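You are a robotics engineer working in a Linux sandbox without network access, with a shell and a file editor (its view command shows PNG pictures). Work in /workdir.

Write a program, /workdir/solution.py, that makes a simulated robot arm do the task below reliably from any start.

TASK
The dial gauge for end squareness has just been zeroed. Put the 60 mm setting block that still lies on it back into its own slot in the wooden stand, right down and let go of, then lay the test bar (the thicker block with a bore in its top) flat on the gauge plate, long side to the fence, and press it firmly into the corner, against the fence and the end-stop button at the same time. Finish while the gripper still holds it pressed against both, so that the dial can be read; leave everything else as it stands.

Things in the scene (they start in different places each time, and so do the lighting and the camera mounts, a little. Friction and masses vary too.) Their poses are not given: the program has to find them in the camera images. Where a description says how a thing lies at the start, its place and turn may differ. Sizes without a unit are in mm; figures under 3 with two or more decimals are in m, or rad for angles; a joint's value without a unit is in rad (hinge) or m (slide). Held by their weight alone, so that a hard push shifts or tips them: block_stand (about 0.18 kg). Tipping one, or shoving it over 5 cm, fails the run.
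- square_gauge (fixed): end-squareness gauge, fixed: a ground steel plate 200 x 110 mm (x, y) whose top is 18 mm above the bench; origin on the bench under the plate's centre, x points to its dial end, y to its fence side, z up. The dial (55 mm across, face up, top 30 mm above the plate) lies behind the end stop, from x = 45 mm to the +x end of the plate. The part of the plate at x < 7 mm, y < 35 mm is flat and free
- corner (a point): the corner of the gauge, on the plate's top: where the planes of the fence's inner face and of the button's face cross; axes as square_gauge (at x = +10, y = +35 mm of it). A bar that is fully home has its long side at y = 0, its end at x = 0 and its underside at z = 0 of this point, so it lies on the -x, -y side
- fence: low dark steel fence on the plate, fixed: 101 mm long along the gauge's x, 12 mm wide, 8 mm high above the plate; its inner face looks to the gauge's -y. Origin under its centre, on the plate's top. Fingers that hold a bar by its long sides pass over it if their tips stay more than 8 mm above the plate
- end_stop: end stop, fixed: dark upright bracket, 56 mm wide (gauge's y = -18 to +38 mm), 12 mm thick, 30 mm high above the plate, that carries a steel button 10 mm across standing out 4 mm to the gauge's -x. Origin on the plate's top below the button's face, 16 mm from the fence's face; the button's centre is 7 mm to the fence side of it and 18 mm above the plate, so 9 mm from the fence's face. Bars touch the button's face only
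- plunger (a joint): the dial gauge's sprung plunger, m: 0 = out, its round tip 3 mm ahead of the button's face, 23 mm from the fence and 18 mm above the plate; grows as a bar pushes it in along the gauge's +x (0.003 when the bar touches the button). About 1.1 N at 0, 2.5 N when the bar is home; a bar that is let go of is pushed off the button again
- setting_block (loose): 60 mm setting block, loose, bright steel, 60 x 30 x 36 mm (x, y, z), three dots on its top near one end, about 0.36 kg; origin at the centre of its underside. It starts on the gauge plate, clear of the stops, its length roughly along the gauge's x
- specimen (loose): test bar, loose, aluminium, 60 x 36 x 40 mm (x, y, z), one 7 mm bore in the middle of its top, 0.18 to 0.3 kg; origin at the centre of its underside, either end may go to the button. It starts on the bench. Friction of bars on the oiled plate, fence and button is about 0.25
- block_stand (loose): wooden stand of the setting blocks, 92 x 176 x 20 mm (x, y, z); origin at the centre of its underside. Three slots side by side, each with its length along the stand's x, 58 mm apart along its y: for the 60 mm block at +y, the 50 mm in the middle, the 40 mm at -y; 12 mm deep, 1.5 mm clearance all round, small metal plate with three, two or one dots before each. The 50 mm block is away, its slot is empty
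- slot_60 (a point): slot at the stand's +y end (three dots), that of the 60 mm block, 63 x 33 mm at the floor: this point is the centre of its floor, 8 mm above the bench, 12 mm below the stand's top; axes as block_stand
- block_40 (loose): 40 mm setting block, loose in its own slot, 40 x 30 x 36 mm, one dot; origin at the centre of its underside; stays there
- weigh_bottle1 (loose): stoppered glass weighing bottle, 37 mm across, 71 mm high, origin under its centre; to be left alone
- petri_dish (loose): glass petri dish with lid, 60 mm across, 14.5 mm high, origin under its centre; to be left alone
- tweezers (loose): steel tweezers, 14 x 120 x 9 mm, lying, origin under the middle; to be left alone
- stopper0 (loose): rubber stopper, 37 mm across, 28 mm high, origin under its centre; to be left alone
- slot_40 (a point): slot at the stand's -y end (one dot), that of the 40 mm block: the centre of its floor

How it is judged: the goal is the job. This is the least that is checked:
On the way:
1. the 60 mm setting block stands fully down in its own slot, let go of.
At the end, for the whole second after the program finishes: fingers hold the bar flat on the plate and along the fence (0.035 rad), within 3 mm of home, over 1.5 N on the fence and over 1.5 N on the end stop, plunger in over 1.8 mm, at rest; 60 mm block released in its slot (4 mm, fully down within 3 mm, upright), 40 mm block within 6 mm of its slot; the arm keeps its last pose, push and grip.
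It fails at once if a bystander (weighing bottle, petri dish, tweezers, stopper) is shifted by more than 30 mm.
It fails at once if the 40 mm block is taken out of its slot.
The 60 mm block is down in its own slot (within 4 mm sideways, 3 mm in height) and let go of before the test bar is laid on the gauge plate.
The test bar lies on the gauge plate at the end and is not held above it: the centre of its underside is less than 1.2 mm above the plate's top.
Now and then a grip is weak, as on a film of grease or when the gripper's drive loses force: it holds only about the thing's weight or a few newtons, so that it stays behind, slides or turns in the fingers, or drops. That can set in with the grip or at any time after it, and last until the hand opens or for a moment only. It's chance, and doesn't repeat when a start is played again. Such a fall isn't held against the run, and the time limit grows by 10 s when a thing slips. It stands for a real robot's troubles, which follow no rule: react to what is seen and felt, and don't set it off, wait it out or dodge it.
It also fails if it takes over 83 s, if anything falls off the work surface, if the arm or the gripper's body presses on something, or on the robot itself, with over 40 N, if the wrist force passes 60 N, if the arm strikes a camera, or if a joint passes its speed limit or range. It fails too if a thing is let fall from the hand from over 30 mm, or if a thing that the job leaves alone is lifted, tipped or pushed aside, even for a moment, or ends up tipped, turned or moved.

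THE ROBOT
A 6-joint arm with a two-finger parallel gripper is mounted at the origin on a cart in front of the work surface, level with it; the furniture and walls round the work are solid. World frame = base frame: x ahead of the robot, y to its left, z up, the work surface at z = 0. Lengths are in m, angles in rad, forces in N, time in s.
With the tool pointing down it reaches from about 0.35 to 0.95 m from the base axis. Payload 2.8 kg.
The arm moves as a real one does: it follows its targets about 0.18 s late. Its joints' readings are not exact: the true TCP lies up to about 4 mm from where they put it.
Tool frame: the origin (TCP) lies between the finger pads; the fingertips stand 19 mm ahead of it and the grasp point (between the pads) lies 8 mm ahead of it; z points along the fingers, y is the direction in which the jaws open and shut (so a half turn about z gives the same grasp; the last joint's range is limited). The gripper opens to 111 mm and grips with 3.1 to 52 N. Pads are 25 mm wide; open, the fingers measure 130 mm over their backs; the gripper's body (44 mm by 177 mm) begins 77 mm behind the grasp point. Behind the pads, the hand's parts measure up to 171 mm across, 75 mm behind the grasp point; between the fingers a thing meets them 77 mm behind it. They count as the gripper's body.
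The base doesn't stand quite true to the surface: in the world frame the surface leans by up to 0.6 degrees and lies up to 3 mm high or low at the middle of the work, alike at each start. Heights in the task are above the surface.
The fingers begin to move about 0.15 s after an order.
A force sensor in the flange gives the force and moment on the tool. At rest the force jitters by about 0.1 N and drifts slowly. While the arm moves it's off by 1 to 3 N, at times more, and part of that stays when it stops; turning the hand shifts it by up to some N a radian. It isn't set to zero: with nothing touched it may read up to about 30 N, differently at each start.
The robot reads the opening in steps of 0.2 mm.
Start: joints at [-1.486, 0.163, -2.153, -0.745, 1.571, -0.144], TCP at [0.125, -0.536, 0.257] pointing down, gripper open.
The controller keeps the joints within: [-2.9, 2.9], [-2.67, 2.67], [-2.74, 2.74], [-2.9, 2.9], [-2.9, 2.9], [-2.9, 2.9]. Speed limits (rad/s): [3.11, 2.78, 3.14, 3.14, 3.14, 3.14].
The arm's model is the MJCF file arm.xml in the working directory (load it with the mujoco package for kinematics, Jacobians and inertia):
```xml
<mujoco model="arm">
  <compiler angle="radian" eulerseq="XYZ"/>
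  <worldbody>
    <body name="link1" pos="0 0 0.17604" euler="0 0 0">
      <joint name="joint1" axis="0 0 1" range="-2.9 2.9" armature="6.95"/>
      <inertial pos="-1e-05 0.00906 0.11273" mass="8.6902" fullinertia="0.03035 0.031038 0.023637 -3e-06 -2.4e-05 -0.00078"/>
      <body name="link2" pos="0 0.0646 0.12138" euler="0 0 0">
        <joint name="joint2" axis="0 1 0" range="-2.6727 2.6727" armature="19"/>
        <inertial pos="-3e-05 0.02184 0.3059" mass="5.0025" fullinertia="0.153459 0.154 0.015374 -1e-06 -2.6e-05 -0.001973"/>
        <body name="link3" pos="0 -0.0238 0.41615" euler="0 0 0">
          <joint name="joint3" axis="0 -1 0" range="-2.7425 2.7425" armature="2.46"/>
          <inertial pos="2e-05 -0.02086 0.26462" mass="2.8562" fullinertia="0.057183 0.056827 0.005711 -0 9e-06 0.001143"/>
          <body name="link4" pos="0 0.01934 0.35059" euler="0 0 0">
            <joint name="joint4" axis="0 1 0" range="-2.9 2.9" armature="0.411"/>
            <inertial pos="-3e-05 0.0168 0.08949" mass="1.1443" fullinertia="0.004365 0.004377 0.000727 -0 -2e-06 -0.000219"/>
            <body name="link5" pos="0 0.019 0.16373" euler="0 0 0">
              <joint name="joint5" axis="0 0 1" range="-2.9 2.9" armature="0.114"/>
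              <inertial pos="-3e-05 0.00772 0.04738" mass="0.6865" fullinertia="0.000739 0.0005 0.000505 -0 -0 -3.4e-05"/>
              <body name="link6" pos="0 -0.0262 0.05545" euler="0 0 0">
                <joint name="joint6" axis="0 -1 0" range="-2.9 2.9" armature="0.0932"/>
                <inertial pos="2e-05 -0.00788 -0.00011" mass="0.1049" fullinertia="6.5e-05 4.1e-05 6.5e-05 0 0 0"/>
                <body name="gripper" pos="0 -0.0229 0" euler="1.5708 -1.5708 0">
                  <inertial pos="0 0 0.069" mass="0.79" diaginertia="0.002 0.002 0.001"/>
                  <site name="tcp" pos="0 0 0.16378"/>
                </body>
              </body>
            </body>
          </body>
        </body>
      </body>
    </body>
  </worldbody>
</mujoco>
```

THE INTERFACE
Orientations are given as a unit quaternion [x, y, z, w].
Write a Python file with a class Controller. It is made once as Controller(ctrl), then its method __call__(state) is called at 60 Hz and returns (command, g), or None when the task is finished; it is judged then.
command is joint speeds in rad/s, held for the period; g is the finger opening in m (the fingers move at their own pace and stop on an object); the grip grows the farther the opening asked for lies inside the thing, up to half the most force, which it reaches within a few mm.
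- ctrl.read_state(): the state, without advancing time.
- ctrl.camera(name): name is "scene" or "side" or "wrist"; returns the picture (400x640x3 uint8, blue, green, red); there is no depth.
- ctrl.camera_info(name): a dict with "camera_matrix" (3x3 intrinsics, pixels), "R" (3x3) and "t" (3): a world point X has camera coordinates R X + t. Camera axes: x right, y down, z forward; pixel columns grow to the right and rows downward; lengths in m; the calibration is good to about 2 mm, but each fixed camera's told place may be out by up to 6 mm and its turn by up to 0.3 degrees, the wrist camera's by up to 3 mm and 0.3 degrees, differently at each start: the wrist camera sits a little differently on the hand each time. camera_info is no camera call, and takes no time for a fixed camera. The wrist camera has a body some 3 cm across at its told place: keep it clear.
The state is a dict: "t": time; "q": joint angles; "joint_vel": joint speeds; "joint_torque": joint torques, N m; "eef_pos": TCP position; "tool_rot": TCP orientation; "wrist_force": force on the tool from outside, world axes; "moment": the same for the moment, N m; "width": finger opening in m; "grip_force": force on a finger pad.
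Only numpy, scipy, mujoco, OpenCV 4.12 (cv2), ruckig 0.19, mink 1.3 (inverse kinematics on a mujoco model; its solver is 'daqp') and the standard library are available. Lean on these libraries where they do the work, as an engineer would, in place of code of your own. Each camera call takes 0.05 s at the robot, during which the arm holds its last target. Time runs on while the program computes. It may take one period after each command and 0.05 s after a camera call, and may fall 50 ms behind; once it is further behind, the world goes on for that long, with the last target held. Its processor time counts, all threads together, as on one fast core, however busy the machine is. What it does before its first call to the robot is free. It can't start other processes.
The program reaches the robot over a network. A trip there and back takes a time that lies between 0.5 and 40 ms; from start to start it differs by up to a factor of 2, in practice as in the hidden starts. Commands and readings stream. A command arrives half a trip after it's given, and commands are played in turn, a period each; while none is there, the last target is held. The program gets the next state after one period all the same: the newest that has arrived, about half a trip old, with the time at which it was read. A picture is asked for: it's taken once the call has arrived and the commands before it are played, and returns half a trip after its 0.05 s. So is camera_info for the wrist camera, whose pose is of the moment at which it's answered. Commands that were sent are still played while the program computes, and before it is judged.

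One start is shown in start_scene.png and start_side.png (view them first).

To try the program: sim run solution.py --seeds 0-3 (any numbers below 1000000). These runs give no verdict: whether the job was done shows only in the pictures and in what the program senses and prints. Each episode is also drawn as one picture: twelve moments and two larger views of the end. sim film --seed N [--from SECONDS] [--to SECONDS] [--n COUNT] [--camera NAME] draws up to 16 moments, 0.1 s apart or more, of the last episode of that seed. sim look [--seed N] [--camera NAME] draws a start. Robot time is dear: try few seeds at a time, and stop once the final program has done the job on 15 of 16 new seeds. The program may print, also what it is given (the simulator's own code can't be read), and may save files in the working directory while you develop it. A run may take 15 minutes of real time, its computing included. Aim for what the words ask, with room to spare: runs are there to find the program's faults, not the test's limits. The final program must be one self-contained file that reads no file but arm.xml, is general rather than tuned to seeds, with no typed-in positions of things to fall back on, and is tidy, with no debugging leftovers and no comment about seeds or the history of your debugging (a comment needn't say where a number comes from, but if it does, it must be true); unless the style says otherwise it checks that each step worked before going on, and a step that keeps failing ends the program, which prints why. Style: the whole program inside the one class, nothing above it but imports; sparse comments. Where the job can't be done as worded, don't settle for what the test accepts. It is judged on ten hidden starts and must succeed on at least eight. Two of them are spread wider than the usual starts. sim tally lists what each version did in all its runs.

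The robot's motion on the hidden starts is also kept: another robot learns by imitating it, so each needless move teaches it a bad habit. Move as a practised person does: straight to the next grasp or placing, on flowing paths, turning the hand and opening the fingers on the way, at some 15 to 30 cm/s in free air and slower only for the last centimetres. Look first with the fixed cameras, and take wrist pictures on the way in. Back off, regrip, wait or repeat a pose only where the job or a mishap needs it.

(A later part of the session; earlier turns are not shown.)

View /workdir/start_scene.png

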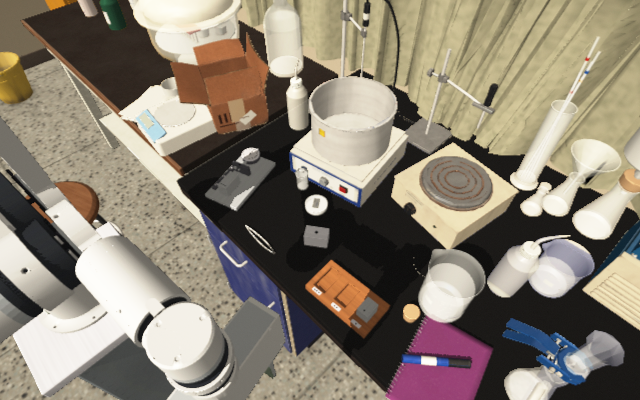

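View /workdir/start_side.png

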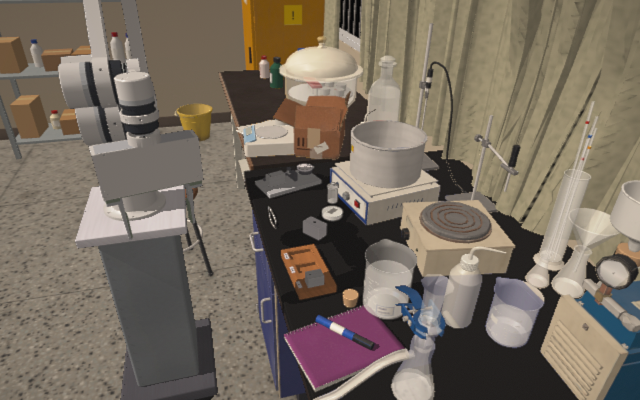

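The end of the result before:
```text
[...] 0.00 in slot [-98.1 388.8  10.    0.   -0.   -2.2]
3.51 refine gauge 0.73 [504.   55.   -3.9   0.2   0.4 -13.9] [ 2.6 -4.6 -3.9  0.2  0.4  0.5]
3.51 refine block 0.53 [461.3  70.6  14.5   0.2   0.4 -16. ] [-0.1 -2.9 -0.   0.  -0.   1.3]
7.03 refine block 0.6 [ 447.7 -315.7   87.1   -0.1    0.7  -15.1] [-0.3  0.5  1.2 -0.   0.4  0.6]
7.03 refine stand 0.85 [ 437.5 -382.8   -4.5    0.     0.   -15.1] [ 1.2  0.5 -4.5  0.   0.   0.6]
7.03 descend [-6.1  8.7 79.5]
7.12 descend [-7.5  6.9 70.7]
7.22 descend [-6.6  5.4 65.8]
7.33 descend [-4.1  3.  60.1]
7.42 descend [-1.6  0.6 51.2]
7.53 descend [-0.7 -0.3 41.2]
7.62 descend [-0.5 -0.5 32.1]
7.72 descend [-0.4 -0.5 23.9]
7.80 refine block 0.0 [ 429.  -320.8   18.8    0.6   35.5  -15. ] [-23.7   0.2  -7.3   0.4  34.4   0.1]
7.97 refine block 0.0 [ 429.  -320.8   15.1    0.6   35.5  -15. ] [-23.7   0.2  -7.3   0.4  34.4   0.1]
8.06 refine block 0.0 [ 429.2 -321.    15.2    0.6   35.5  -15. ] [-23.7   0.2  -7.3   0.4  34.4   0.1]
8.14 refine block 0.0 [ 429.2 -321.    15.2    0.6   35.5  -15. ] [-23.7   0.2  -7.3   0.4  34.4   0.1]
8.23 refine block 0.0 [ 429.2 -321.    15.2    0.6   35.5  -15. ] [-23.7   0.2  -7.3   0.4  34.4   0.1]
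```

View /workdir/pics/film_18_0.png

```bash
cd /workdir; cat > dev/pv.py <<'E'
import pickle,sys,cv2,numpy as np
ims=[]
for n in sys.argv[1:]:
    for p in pickle.load(open(f'dev/runs/{n}.pkl','rb'))['pics']:
        if p['n']=='wrist' and 'im' in p:
            im=cv2.resize(p['im'][80:350,170:470],None,fx=1.6,fy=1.6,interpolation=cv2.INTER_CUBIC);cv2.putText(im,'%s %.2f'%(n,p['b']['t']),(5,20),0,.6,(0,255,255));ims.append(im)
ims=ims[:20]
while len(ims)%4: ims.append(ims[0]*0)
cv2.imwrite('dev/a.png',np.vstack([np.hstack(ims[k:k+4]) for k in range(0,len(ims),4)]))
E
python dev/pv.py 22050019 22619784
```

View /workdir/dev/a.png

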